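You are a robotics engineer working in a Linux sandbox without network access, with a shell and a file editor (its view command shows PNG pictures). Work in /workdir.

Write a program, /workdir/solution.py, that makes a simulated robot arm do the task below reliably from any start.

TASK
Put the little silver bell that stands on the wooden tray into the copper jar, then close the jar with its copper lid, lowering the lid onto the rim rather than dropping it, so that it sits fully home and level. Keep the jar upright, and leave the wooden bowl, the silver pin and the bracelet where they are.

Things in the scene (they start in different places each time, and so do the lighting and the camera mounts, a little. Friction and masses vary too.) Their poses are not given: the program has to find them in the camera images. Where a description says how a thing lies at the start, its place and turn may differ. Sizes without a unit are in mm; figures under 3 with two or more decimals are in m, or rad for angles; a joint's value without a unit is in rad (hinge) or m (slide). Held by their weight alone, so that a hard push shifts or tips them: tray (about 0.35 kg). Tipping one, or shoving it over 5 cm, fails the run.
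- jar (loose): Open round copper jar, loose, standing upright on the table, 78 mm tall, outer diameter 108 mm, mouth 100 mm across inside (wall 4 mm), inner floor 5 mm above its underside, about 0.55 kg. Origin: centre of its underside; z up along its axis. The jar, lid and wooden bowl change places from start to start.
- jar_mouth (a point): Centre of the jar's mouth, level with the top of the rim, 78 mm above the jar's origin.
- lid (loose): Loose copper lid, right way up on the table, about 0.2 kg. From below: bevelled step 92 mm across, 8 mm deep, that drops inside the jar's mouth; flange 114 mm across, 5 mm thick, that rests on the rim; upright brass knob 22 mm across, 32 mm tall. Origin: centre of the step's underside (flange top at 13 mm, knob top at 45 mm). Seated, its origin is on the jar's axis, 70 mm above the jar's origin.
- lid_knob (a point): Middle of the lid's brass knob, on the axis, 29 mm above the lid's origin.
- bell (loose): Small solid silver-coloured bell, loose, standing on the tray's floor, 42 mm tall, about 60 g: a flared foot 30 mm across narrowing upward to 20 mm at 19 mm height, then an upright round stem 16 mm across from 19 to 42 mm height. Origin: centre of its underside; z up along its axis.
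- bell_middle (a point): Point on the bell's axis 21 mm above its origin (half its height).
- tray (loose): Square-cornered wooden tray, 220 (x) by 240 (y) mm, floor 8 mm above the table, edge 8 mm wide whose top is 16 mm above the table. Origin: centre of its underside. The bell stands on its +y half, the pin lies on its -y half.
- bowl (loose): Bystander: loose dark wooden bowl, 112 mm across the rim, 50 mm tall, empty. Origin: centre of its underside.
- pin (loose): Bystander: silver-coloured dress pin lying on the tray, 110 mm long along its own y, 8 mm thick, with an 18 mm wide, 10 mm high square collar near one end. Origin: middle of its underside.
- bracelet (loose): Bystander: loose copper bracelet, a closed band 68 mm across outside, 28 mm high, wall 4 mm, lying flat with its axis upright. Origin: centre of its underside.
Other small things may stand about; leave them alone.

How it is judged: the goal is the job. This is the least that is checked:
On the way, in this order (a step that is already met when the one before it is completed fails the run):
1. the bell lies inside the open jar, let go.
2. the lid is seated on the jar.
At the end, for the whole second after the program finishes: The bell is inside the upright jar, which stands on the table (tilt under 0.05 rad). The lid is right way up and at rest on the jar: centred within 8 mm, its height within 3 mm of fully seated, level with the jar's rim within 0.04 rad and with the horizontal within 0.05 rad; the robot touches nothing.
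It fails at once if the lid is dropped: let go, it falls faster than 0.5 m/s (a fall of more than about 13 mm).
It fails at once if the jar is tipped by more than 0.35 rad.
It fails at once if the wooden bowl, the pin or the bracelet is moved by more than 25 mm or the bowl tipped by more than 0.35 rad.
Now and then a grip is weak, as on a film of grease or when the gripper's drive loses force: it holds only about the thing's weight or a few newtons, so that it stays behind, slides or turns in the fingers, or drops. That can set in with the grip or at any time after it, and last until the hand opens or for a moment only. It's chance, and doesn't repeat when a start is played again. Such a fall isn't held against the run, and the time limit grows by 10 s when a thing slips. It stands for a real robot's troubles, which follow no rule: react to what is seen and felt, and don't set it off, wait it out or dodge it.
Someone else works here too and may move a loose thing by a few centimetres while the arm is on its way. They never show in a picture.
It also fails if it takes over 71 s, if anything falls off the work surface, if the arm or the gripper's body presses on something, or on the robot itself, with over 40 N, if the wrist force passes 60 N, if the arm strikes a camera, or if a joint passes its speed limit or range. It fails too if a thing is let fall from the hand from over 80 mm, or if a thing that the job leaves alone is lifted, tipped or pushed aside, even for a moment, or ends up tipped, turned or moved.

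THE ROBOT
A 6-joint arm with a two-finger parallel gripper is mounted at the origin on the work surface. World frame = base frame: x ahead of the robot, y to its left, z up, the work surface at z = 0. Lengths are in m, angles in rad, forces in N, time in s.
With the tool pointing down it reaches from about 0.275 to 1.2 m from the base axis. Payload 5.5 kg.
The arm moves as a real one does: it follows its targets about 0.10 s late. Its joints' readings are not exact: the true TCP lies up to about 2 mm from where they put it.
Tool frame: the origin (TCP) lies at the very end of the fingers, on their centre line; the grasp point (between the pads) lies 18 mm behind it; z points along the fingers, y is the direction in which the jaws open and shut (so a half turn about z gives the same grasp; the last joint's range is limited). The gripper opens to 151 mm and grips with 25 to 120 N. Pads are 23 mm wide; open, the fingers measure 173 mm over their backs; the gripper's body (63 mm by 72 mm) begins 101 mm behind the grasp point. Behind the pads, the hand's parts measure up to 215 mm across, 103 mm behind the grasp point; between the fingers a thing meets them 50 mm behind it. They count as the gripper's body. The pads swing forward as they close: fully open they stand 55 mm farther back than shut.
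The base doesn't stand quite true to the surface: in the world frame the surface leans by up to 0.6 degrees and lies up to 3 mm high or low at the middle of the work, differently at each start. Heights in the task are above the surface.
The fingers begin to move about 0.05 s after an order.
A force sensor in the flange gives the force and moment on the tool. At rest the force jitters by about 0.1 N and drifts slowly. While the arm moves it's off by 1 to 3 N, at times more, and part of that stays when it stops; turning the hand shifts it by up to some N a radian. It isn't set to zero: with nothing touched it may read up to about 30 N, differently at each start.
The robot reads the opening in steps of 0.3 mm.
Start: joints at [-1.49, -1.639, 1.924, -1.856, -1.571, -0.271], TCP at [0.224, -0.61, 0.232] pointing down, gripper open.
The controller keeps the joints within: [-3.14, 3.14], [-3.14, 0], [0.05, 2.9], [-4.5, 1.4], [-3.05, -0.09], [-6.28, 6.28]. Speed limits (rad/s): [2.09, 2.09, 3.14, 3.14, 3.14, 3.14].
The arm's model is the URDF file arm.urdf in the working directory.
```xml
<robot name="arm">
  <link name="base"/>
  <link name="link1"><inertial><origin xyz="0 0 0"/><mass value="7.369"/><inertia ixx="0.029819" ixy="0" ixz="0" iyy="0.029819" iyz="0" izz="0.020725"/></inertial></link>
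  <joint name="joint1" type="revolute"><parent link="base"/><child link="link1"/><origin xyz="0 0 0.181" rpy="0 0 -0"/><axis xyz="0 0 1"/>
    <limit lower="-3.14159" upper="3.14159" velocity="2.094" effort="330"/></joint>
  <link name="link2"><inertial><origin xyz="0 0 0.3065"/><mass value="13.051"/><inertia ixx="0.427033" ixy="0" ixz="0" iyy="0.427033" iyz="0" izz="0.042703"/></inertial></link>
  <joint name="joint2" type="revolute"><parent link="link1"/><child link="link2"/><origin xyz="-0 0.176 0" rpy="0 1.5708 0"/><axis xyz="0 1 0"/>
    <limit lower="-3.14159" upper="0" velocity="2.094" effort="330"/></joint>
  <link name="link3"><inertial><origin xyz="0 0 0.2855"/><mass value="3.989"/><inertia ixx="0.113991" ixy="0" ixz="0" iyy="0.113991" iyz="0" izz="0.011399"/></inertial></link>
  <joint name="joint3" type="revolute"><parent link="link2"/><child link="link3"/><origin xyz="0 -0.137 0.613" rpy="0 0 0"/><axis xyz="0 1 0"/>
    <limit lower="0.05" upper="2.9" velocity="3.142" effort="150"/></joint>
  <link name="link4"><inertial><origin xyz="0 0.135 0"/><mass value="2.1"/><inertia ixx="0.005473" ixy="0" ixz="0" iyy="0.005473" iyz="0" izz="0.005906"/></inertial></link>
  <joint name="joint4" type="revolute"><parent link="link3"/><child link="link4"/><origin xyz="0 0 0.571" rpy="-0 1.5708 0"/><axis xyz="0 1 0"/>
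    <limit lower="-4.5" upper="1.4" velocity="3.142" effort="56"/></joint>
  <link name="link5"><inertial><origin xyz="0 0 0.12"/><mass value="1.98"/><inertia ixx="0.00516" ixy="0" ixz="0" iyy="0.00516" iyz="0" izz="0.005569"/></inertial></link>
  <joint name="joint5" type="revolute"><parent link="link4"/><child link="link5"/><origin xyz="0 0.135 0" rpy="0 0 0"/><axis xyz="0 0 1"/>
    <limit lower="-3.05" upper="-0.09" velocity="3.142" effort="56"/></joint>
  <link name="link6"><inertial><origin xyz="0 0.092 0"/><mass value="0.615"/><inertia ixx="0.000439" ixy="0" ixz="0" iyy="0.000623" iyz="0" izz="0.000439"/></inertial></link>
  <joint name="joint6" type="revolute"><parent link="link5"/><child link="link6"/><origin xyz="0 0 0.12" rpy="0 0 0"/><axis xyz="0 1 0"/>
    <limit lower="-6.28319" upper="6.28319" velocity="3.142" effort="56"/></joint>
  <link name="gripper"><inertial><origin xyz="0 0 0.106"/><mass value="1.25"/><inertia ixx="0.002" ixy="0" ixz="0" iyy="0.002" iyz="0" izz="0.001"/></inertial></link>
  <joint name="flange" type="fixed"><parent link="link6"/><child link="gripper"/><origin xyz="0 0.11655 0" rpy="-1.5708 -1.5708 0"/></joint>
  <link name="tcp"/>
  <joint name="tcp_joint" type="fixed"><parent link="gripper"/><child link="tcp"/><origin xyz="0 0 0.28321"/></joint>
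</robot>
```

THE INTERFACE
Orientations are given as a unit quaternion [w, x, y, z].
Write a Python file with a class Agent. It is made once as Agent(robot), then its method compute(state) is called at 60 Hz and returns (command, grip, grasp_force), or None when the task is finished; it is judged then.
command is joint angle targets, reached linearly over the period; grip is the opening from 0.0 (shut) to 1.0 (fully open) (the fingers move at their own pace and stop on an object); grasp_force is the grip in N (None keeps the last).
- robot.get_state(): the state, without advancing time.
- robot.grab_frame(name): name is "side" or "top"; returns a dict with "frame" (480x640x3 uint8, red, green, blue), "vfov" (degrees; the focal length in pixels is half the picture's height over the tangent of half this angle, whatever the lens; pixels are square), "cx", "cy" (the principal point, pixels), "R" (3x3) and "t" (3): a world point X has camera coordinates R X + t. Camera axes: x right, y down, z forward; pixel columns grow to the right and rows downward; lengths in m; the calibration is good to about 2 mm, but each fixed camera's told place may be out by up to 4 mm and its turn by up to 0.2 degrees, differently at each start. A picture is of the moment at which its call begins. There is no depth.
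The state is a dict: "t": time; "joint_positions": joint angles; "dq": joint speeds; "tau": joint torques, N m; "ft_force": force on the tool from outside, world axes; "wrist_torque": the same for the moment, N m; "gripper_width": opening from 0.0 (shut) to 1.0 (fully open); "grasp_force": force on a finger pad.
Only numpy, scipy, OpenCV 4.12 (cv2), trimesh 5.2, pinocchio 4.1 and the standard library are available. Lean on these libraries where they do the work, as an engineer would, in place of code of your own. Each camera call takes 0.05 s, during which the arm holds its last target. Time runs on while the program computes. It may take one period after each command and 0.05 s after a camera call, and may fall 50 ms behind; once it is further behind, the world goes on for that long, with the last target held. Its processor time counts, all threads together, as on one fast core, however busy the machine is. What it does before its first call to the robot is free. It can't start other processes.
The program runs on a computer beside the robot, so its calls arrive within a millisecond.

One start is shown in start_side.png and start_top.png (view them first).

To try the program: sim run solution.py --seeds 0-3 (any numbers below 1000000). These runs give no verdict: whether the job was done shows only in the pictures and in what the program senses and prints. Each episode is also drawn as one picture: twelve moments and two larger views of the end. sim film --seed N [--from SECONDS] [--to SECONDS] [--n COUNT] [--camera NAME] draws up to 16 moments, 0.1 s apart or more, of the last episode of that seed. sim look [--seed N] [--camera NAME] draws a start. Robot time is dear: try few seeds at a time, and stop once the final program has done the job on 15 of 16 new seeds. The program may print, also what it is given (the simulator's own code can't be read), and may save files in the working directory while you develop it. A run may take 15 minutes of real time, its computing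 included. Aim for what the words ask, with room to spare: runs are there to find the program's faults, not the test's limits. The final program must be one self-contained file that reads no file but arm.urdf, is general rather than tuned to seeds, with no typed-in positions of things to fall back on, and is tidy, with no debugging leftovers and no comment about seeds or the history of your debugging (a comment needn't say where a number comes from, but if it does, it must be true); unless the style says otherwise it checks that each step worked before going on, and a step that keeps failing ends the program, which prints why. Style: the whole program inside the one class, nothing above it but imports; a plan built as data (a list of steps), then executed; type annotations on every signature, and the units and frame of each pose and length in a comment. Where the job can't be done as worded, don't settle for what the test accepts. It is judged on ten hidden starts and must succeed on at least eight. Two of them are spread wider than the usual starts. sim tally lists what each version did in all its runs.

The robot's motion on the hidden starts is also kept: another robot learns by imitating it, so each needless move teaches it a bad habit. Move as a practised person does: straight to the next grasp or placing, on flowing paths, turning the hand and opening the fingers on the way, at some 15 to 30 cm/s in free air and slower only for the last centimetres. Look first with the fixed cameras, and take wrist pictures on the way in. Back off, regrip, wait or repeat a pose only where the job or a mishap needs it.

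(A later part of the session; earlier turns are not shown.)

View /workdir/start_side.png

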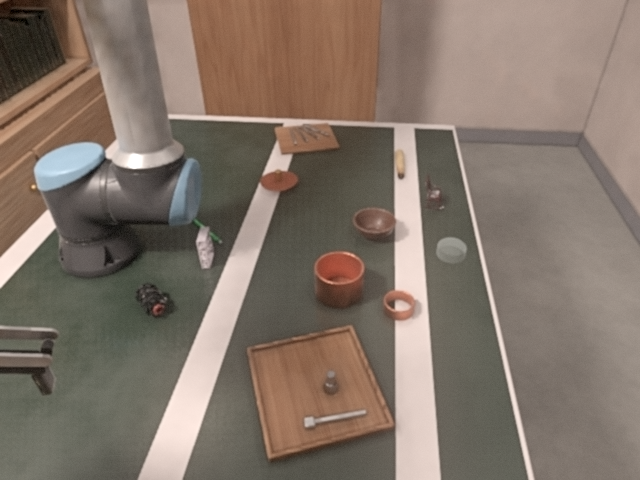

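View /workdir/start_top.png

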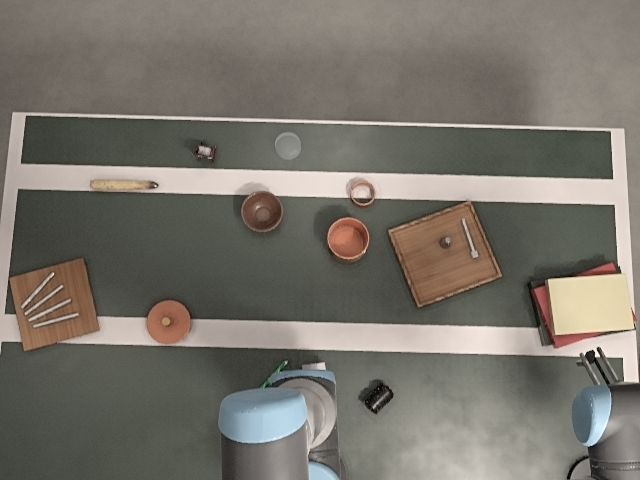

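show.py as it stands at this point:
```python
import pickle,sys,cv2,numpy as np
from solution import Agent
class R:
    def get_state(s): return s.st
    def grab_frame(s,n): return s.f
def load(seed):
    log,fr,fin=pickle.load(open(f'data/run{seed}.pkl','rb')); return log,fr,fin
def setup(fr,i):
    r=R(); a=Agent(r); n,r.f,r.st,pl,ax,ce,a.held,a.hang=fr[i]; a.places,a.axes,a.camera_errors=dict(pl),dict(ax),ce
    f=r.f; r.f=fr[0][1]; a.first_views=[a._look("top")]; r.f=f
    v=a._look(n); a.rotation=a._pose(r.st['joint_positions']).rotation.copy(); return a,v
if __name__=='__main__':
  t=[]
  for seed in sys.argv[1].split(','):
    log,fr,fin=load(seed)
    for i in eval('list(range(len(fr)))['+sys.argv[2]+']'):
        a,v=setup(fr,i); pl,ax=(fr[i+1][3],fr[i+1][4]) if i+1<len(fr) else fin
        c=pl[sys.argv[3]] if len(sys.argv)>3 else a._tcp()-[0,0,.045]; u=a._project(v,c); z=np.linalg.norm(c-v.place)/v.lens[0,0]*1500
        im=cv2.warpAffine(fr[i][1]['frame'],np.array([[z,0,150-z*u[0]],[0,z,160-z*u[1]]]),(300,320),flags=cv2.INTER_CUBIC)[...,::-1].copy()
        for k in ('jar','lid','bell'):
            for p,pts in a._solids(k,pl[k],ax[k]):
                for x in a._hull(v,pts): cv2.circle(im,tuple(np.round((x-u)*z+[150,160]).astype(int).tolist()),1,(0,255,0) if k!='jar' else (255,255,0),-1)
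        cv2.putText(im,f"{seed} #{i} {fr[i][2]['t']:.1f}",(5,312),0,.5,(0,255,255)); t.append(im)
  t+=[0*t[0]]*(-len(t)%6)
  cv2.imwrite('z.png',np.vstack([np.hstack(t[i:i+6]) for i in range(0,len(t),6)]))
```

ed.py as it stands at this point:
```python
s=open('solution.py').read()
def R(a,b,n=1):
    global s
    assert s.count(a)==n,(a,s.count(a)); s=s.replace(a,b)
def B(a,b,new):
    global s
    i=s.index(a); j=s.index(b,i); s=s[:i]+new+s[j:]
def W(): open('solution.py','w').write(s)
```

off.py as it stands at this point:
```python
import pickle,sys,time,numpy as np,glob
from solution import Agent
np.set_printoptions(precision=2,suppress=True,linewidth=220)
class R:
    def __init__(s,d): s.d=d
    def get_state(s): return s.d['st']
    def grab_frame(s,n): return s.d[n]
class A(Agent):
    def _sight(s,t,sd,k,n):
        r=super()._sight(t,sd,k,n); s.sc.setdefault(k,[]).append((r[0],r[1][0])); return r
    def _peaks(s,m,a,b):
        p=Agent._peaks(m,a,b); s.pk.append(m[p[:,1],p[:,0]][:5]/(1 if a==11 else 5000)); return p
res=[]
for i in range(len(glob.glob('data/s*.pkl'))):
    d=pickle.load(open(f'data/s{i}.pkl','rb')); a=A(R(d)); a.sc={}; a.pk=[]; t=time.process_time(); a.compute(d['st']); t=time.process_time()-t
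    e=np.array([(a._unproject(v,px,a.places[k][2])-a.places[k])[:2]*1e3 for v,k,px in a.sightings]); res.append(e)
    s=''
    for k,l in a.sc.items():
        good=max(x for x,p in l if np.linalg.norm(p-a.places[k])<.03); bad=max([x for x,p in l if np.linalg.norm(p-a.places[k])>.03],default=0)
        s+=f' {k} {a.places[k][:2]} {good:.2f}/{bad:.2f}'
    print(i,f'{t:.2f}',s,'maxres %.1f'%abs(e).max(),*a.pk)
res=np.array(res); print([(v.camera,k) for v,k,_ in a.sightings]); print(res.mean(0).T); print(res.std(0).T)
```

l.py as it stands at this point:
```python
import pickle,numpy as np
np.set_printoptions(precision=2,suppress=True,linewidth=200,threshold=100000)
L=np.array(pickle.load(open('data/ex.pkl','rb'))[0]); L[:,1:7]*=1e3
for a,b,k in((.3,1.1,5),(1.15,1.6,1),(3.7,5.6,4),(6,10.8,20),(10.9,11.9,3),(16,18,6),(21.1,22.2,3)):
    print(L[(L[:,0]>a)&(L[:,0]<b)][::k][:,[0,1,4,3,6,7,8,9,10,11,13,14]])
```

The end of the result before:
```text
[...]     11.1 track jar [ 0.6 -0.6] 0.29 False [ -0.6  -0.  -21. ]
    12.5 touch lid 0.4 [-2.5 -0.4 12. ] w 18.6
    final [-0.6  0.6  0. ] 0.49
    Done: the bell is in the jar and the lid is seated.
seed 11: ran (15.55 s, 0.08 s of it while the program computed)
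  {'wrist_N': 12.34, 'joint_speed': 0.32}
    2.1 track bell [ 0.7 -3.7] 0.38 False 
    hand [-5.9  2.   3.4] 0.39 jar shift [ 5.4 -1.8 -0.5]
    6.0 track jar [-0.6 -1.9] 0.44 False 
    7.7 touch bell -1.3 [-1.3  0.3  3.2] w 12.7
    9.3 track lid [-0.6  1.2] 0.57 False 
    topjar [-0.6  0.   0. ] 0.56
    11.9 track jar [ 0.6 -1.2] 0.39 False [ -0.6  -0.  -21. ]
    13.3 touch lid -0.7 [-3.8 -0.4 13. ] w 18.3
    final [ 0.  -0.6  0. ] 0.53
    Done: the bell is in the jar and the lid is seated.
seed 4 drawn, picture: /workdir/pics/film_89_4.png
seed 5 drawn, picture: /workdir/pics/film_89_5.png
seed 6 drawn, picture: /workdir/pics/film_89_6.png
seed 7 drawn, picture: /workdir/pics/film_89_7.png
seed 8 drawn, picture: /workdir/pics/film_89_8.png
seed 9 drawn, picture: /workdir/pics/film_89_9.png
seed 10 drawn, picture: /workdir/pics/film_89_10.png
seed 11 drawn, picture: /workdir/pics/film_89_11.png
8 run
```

```bash
cd /workdir; python3 show.py 6,7,9 7:13; sim film --seed 5 --from 13.6 --to 18.75 --n 8 --camera side
```

View /workdir/z.png

View /workdir/pics/film_89_5.png

```text
picture: /workdir/pics/part_0_5.png
```

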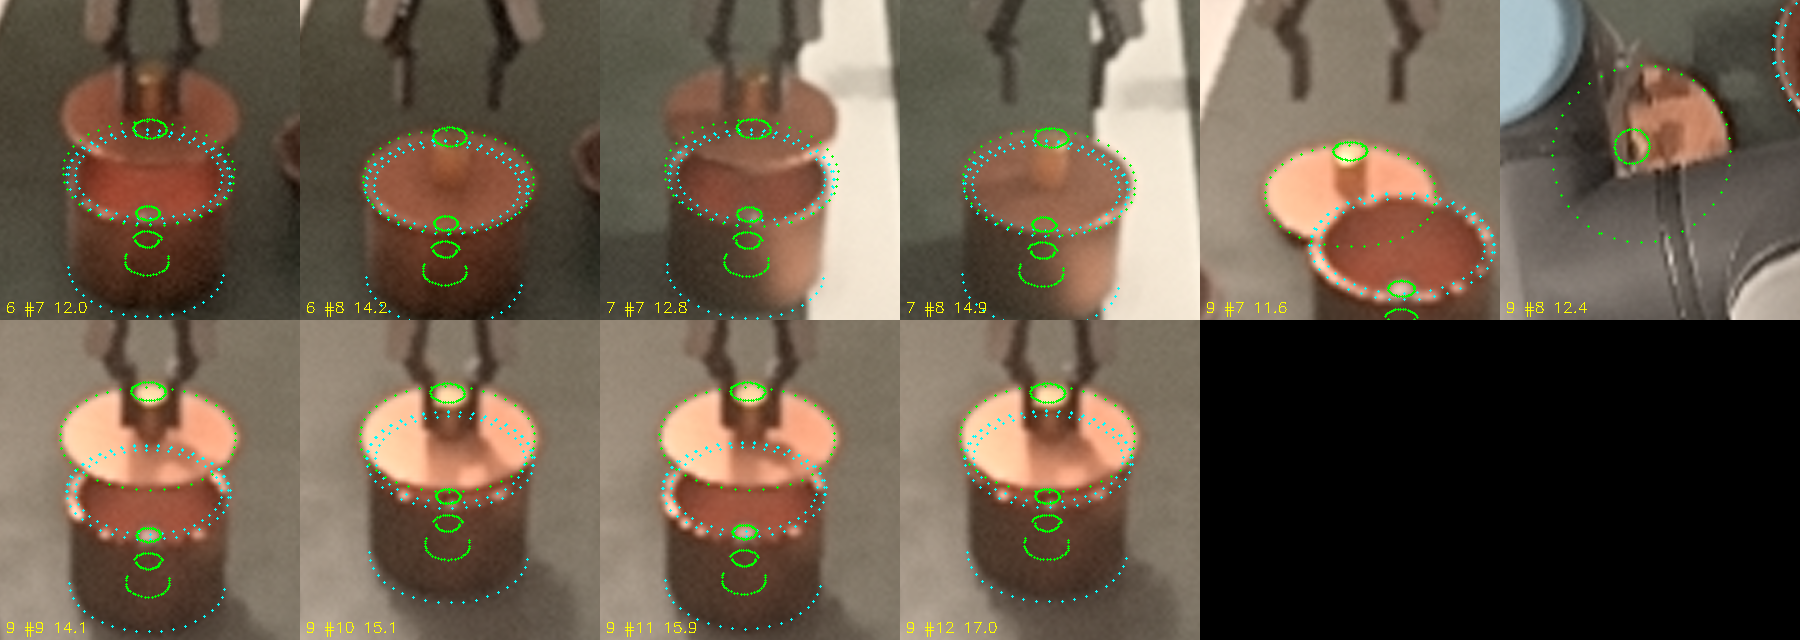

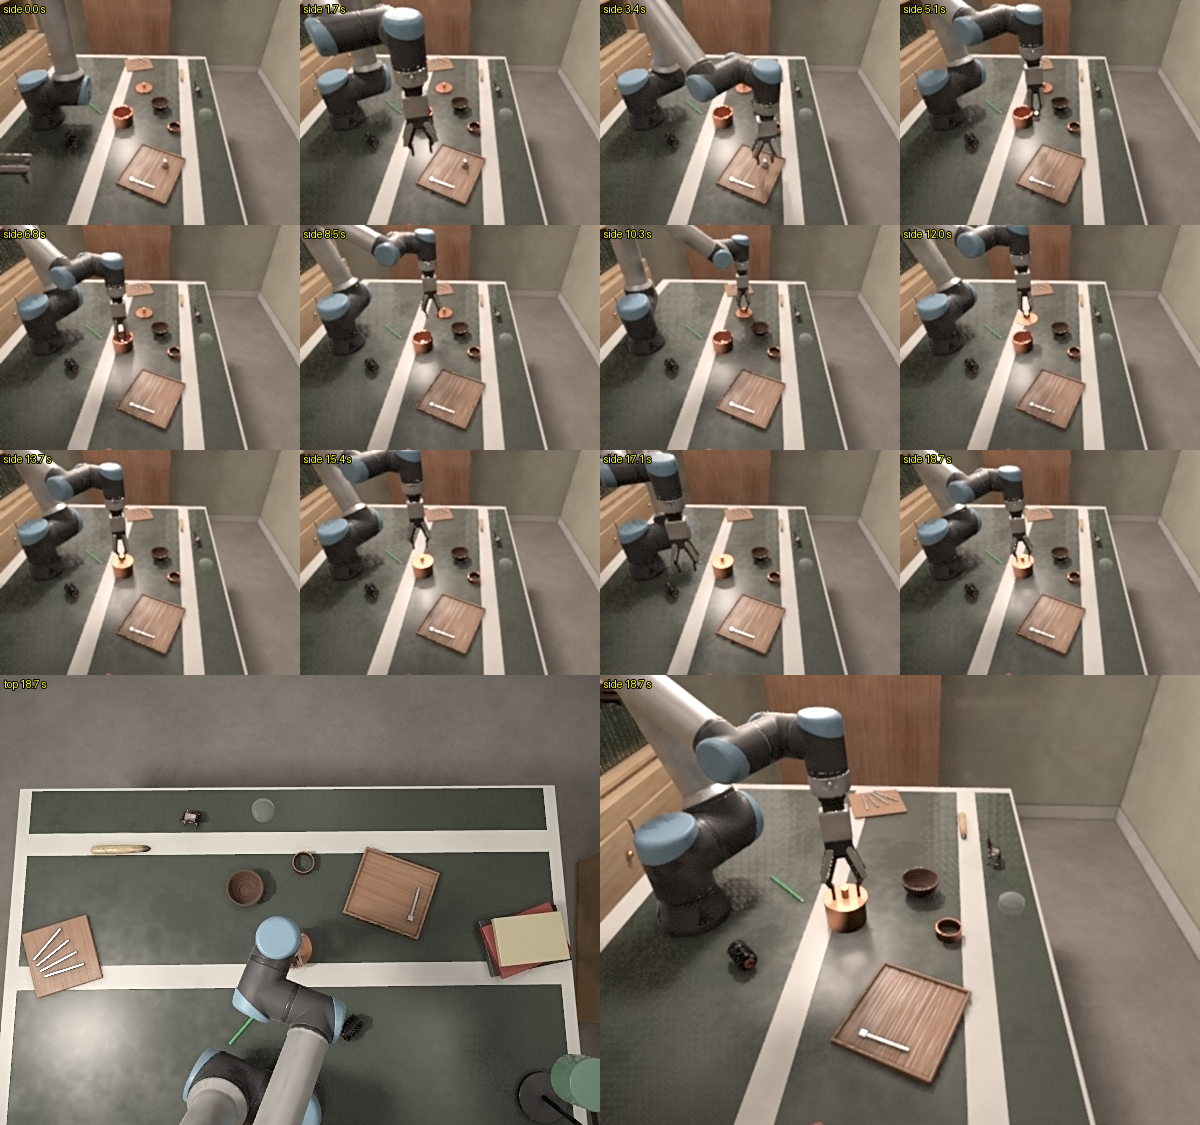

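```bash
cd /workdir; cat > p.py <<'E'
from ed import *
B('    SHAPES = {','    LOADS = {','''    SHAPES = {
        "jar": (Part(((0.054, 0.0), (0.054, 0.078)), 1, 0, 0.55, 36),
                Part(((0.055, 0.078),), 0, 1, 0.2, 28),
                Part(((0.049, 0.078),), 0, -1, 0.2, 28)),
        "lid": (Part(((0.057, 0.008), (0.057, 0.013)), 0, 0, 0.5, 64),
                Part(((0.011, 0.045),), -1, 1, 0.5, 16)),
        "bowl": (Part(((0.025, 0.0), (0.056, 0.050)), 1, 0, 0.55, 36),
                 Part(((0.057, 0.050),), 0, 1, 0.2, 28),
                 Part(((0.051, 0.050),), 0, -1, 0.2, 28)),
        "bell": (Part(((0.015, 0.0), (0.015, 0.003), (0.010, 0.019)), -1, 0, 0.55, 24),
                 Part(((0.008, 0.019), (0.008, 0.042)), -1, 0, 0.55, 18),
                 Part(((0.008, 0.042),), -1, 0, 0.55, 18)),
    }
    FINGERTIP = Part((), -1, -1, 0.4, 32)
''')
R("        brightness: int\n","        brightness: int\n        red_share: float  # weight of the redness against the brightness\n")
R('''inward.imag, part.redness, part.brightness))
        u, v, across, down, red_sign, bright_sign =''','''inward.imag, part.redness, part.brightness,
                                            part.red_share))
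        u, v, across, down, red_sign, bright_sign, red_share =''')
R("        red_share = np.where(red_sign == 0, 0.2, 0.55).astype(np.float32)\n","")
R("part._replace(redness=0) for","part._replace(redness=0, red_share=0.25) for")
R("part._replace(redness=max(part.redness, 0))","part._replace(redness=0)")
R("MOVED = 0.005 ","MOVED = 0.010 ")
R('''        moved = bool(np.linalg.norm(shift) > self.MOVED)
        self.places[thing] = place if moved else self.places[thing] + (shift @ jaws) / 2 * jaws
''','''        moved = bool(np.linalg.norm(shift) > self.MOVED)
        if self.held == "lid":
            shift = (shift @ jaws) * jaws  # the depth of a half hidden rim is not to be trusted
        self.places[thing] = place if moved else self.places[thing] + shift / 2
''')
R('''                shift = shifts[scores.argmax()]
''','''                scores *= self._is_possible(thing, solids[0][1][::4] + shifts[:, None])
                shift = shifts[scores.argmax()]
''')
R('''    def _new_spots(''','''    def _is_possible(self, thing: str, bodies: np.ndarray) -> np.ndarray:
        """For sets of a thing's points (m, world): whether each stays out of the table and jar."""
        sunk = bodies[..., 2] < bodies[..., :2] @ self.surface[:2] + self.surface[2] - 0.005
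        if thing == "lid":
            offset = bodies - self.places["jar"]
            sunk |= ((np.linalg.norm(offset[..., :2], axis=-1) < self.JAR_RADIUS - 0.004)
                     & (offset[..., 2] < self.JAR_HEIGHT / 2))
            middle = offset.mean(axis=1, keepdims=True)
            sunk |= ((np.linalg.norm(middle[..., :2], axis=-1) < self.JAR_RADIUS)
                     & (middle[..., 2] < self.JAR_HEIGHT - 0.01))
        return ~sunk.any(axis=1)

    def _new_spots(''')
W()
E
python3 p.py; OMP_NUM_THREADS=1 python3 off.py > o.txt; grep -o 'lid \[[^]]*\] [0-9./]*' o.txt | awk '{print $NF}' | sort | head -5; grep -o 'maxres [0-9.]*' o.txt | sort -k2 -n | tail -2; tail -4 o.txt
cat > l.py <<'E'
import sys
from show import *
np.set_printoptions(precision=2,suppress=True,linewidth=200,threshold=100000)
L=np.array(load(sys.argv[1])[0]); L[:,1:7]*=1e3
print(L[(L[:,0]>float(sys.argv[2]))&(L[:,0]<float(sys.argv[3]))][::int(sys.argv[4])][:,[0,4,5,3,6,7,8,9,13,14]])
E
python3 l.py 4 3.5 6.4 5; python3 l.py 9 3.7 4.4 2
```

```text
0.54/0.46
0.55/0.40
0.55/0.41
0.55/0.43
0.56/0.36
maxres 3.9
maxres 4.3
[[ 0.1  -0.07 -0.06  0.04  0.13 -0.12 -0.44  0.44]
 [ 0.04 -0.14 -0.16  0.41 -0.22  0.67  0.79 -0.87]]
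[[0.4  0.52 0.34 0.62 0.47 0.77 0.61 0.51]
 [0.25 0.8  0.24 0.69 0.37 1.2  0.73 0.83]]
[[   3.51  610.51 -268.26   32.74   32.7   -18.36   -0.01   -5.22   40.95    0.  ]
 [   3.59  610.54 -268.27   32.74   32.72  -18.25   -0.2    -5.39   27.72    0.  ]
 [   3.67  610.59 -268.32   32.74   32.77  -21.58    2.03   11.86   14.5    17.08]
 [   3.76  610.9  -268.57   33.25   33.14  -18.66    0.15   -0.61   12.97   35.39]
 [   3.84  610.7  -268.41   38.88   33.4   -18.93   -0.22   -6.75   12.97   34.82]
 [   3.92  610.21 -268.04   50.77   36.92  -18.88   -0.04   -8.57   15.01    9.69]
 [   4.01  610.12 -267.98   68.9    46.6   -19.42   -0.95   -8.83   15.77    1.12]
 [   4.09  610.16 -268.01   89.16   62.6   -18.51   -0.16   -8.81    1.78    0.  ]
 [   4.17  610.71 -268.4    98.03   82.39  -18.62   -2.39   -2.92    0.      0.  ]
 [   4.26  611.07 -268.68  104.12   95.11  -18.58   -0.45   -5.51    0.      0.  ]
 [   4.34  610.86 -268.51  108.31  102.3   -18.68   -0.26   -5.9     0.      0.  ]
 [   4.42  610.73 -268.42  111.19  107.06  -18.48   -0.29   -5.34    0.      0.  ]
 [   4.51  610.66 -268.36  113.03  110.32  -18.28   -0.06   -5.86    0.      0.  ]
 [   4.59  610.66 -268.37  113.07  112.46  -18.66    0.17   -5.63    0.      0.  ]
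 [   4.67  610.69 -268.38  113.07  113.12  -18.76   -0.04   -5.67   11.7     0.  ]
 [   4.76  610.6  -268.32  113.07  113.13  -18.54   -0.02   -5.7    24.93    0.  ]
 [   4.84  610.56 -268.3   113.07  113.09  -18.91   -0.03   -5.8    38.4     0.  ]
 [   4.97  610.56 -268.29  113.82  113.08  -18.73   -0.22   -5.95   50.1     0.  ]
 [   5.06  610.47 -268.23  112.63  113.44  -18.64   -0.14   -6.05   50.1     0.  ]
 [   5.14  610.39 -268.08  105.42  113.04  -18.71    0.39   -4.61   50.1     0.  ]
 [   5.22  610.42 -268.05   91.96  107.95  -18.15   -0.12   -4.35   50.1     0.  ]
 [   5.31  610.42 -268.02   76.71   96.56  -18.72    0.05   -3.86   50.1     0.  ]
 [   5.44  609.57 -267.42   68.29   77.49  -19.67    0.16   -5.51   50.1     0.  ]
 [   5.53  609.72 -267.7    63.55   70.67  -18.61   -0.36   -7.01   50.1     0.  ]
 [   5.61  609.47 -267.72   54.     65.1   -18.49    0.03   -4.49   50.1     0.  ]
 [   5.69  609.55 -267.88   45.97   57.29  -18.2    -0.61   -4.79   50.1     0.  ]
 [   5.78  609.28 -267.71   40.44   48.67  -19.21   -0.67   -5.37   50.1     0.  ]
 [   5.86  609.17 -267.62   36.65   42.23  -19.04   -0.64   -6.03   50.1     0.  ]
 [   5.94  609.18 -267.63   34.04   37.85  -18.94   -0.28   -5.84   50.1     0.  ]
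 [   6.03  609.21 -267.66   32.74   34.85  -18.74   -0.31   -5.7    50.1     0.  ]
 [   6.11  609.18 -267.63   32.74   33.09  -18.84   -0.16   -6.06   50.1     0.  ]
 [   6.19  609.24 -267.66   32.74   32.71  -18.85   -0.29   -5.78   43.75    0.  ]
 [   6.28  609.28 -267.71   32.74   32.71  -18.71   -0.24   -5.41   30.27    0.  ]
 [   6.36  609.32 -267.72   32.74   32.74  -18.96   -0.42   -5.25   17.04    0.5 ]]
[[   3.72  443.93 -107.93   32.95   32.93   -8.5    -6.51  -11.92   30.27    0.  ]
 [   3.75  443.94 -107.95   32.95   32.94   -8.51   -6.5   -11.77   24.93    0.  ]
 [   3.78  443.93 -107.95   32.95   32.93   -8.35   -6.39  -11.94   19.58    0.  ]
 [   3.82  443.96 -107.97   32.95   32.96   -9.25   -5.53   -3.48   14.5    15.48]
 [   3.85  444.26 -108.17   32.95   33.26   -8.84   -6.7    -7.4    12.97   34.87]
 [   3.88  444.24 -108.17   33.12   33.25   -8.84   -5.92   -6.73   12.97   35.01]
 [   3.92  444.24 -108.18   34.08   33.26   -8.81   -6.13   -6.7    12.97   35.  ]
 [   3.95  444.22 -108.14   36.08   33.31   -8.51   -6.58   -9.15   12.97   34.76]
 [   3.98  444.04 -108.04   39.09   33.55   -8.21   -6.42  -13.64   12.97   34.97]
 [   4.02  443.83 -107.88   43.09   34.35   -8.4    -5.83  -14.24   12.97   34.96]
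 [   4.05  443.64 -107.75   48.09   36.     -8.63   -6.13  -14.74   13.23   30.64]
 [   4.08  443.55 -107.69   54.09   38.62   -8.22   -5.97  -14.92   15.01    8.85]
 [   4.12  443.51 -107.67   61.1    42.26   -9.03   -6.11  -14.6    15.77    2.73]
 [   4.15  443.51 -107.66   69.1    46.9    -8.33   -6.06  -13.91   15.77    1.94]
 [   4.18  443.52 -107.67   78.09   52.54   -8.47   -5.56  -13.6    12.97    0.  ]
 [   4.22  443.56 -107.69   87.36   59.21   -8.14   -6.32  -13.37    4.07    0.  ]
 [   4.25  443.59 -107.71   91.92   66.82   -8.39   -6.78  -13.72    0.51    0.  ]
 [   4.28  443.71 -107.79   95.84   75.1    -9.52   -6.    -11.1     0.      0.  ]
 [   4.32  444.1  -108.06   99.22   82.79   -8.48   -6.69   -9.3     0.      0.  ]
 [   4.35  444.41 -108.24  102.12   89.03   -8.36   -5.97   -9.69    0.      0.  ]
 [   4.38  444.48 -108.31  104.63   93.91   -8.41   -5.89  -10.51    0.      0.  ]]
```

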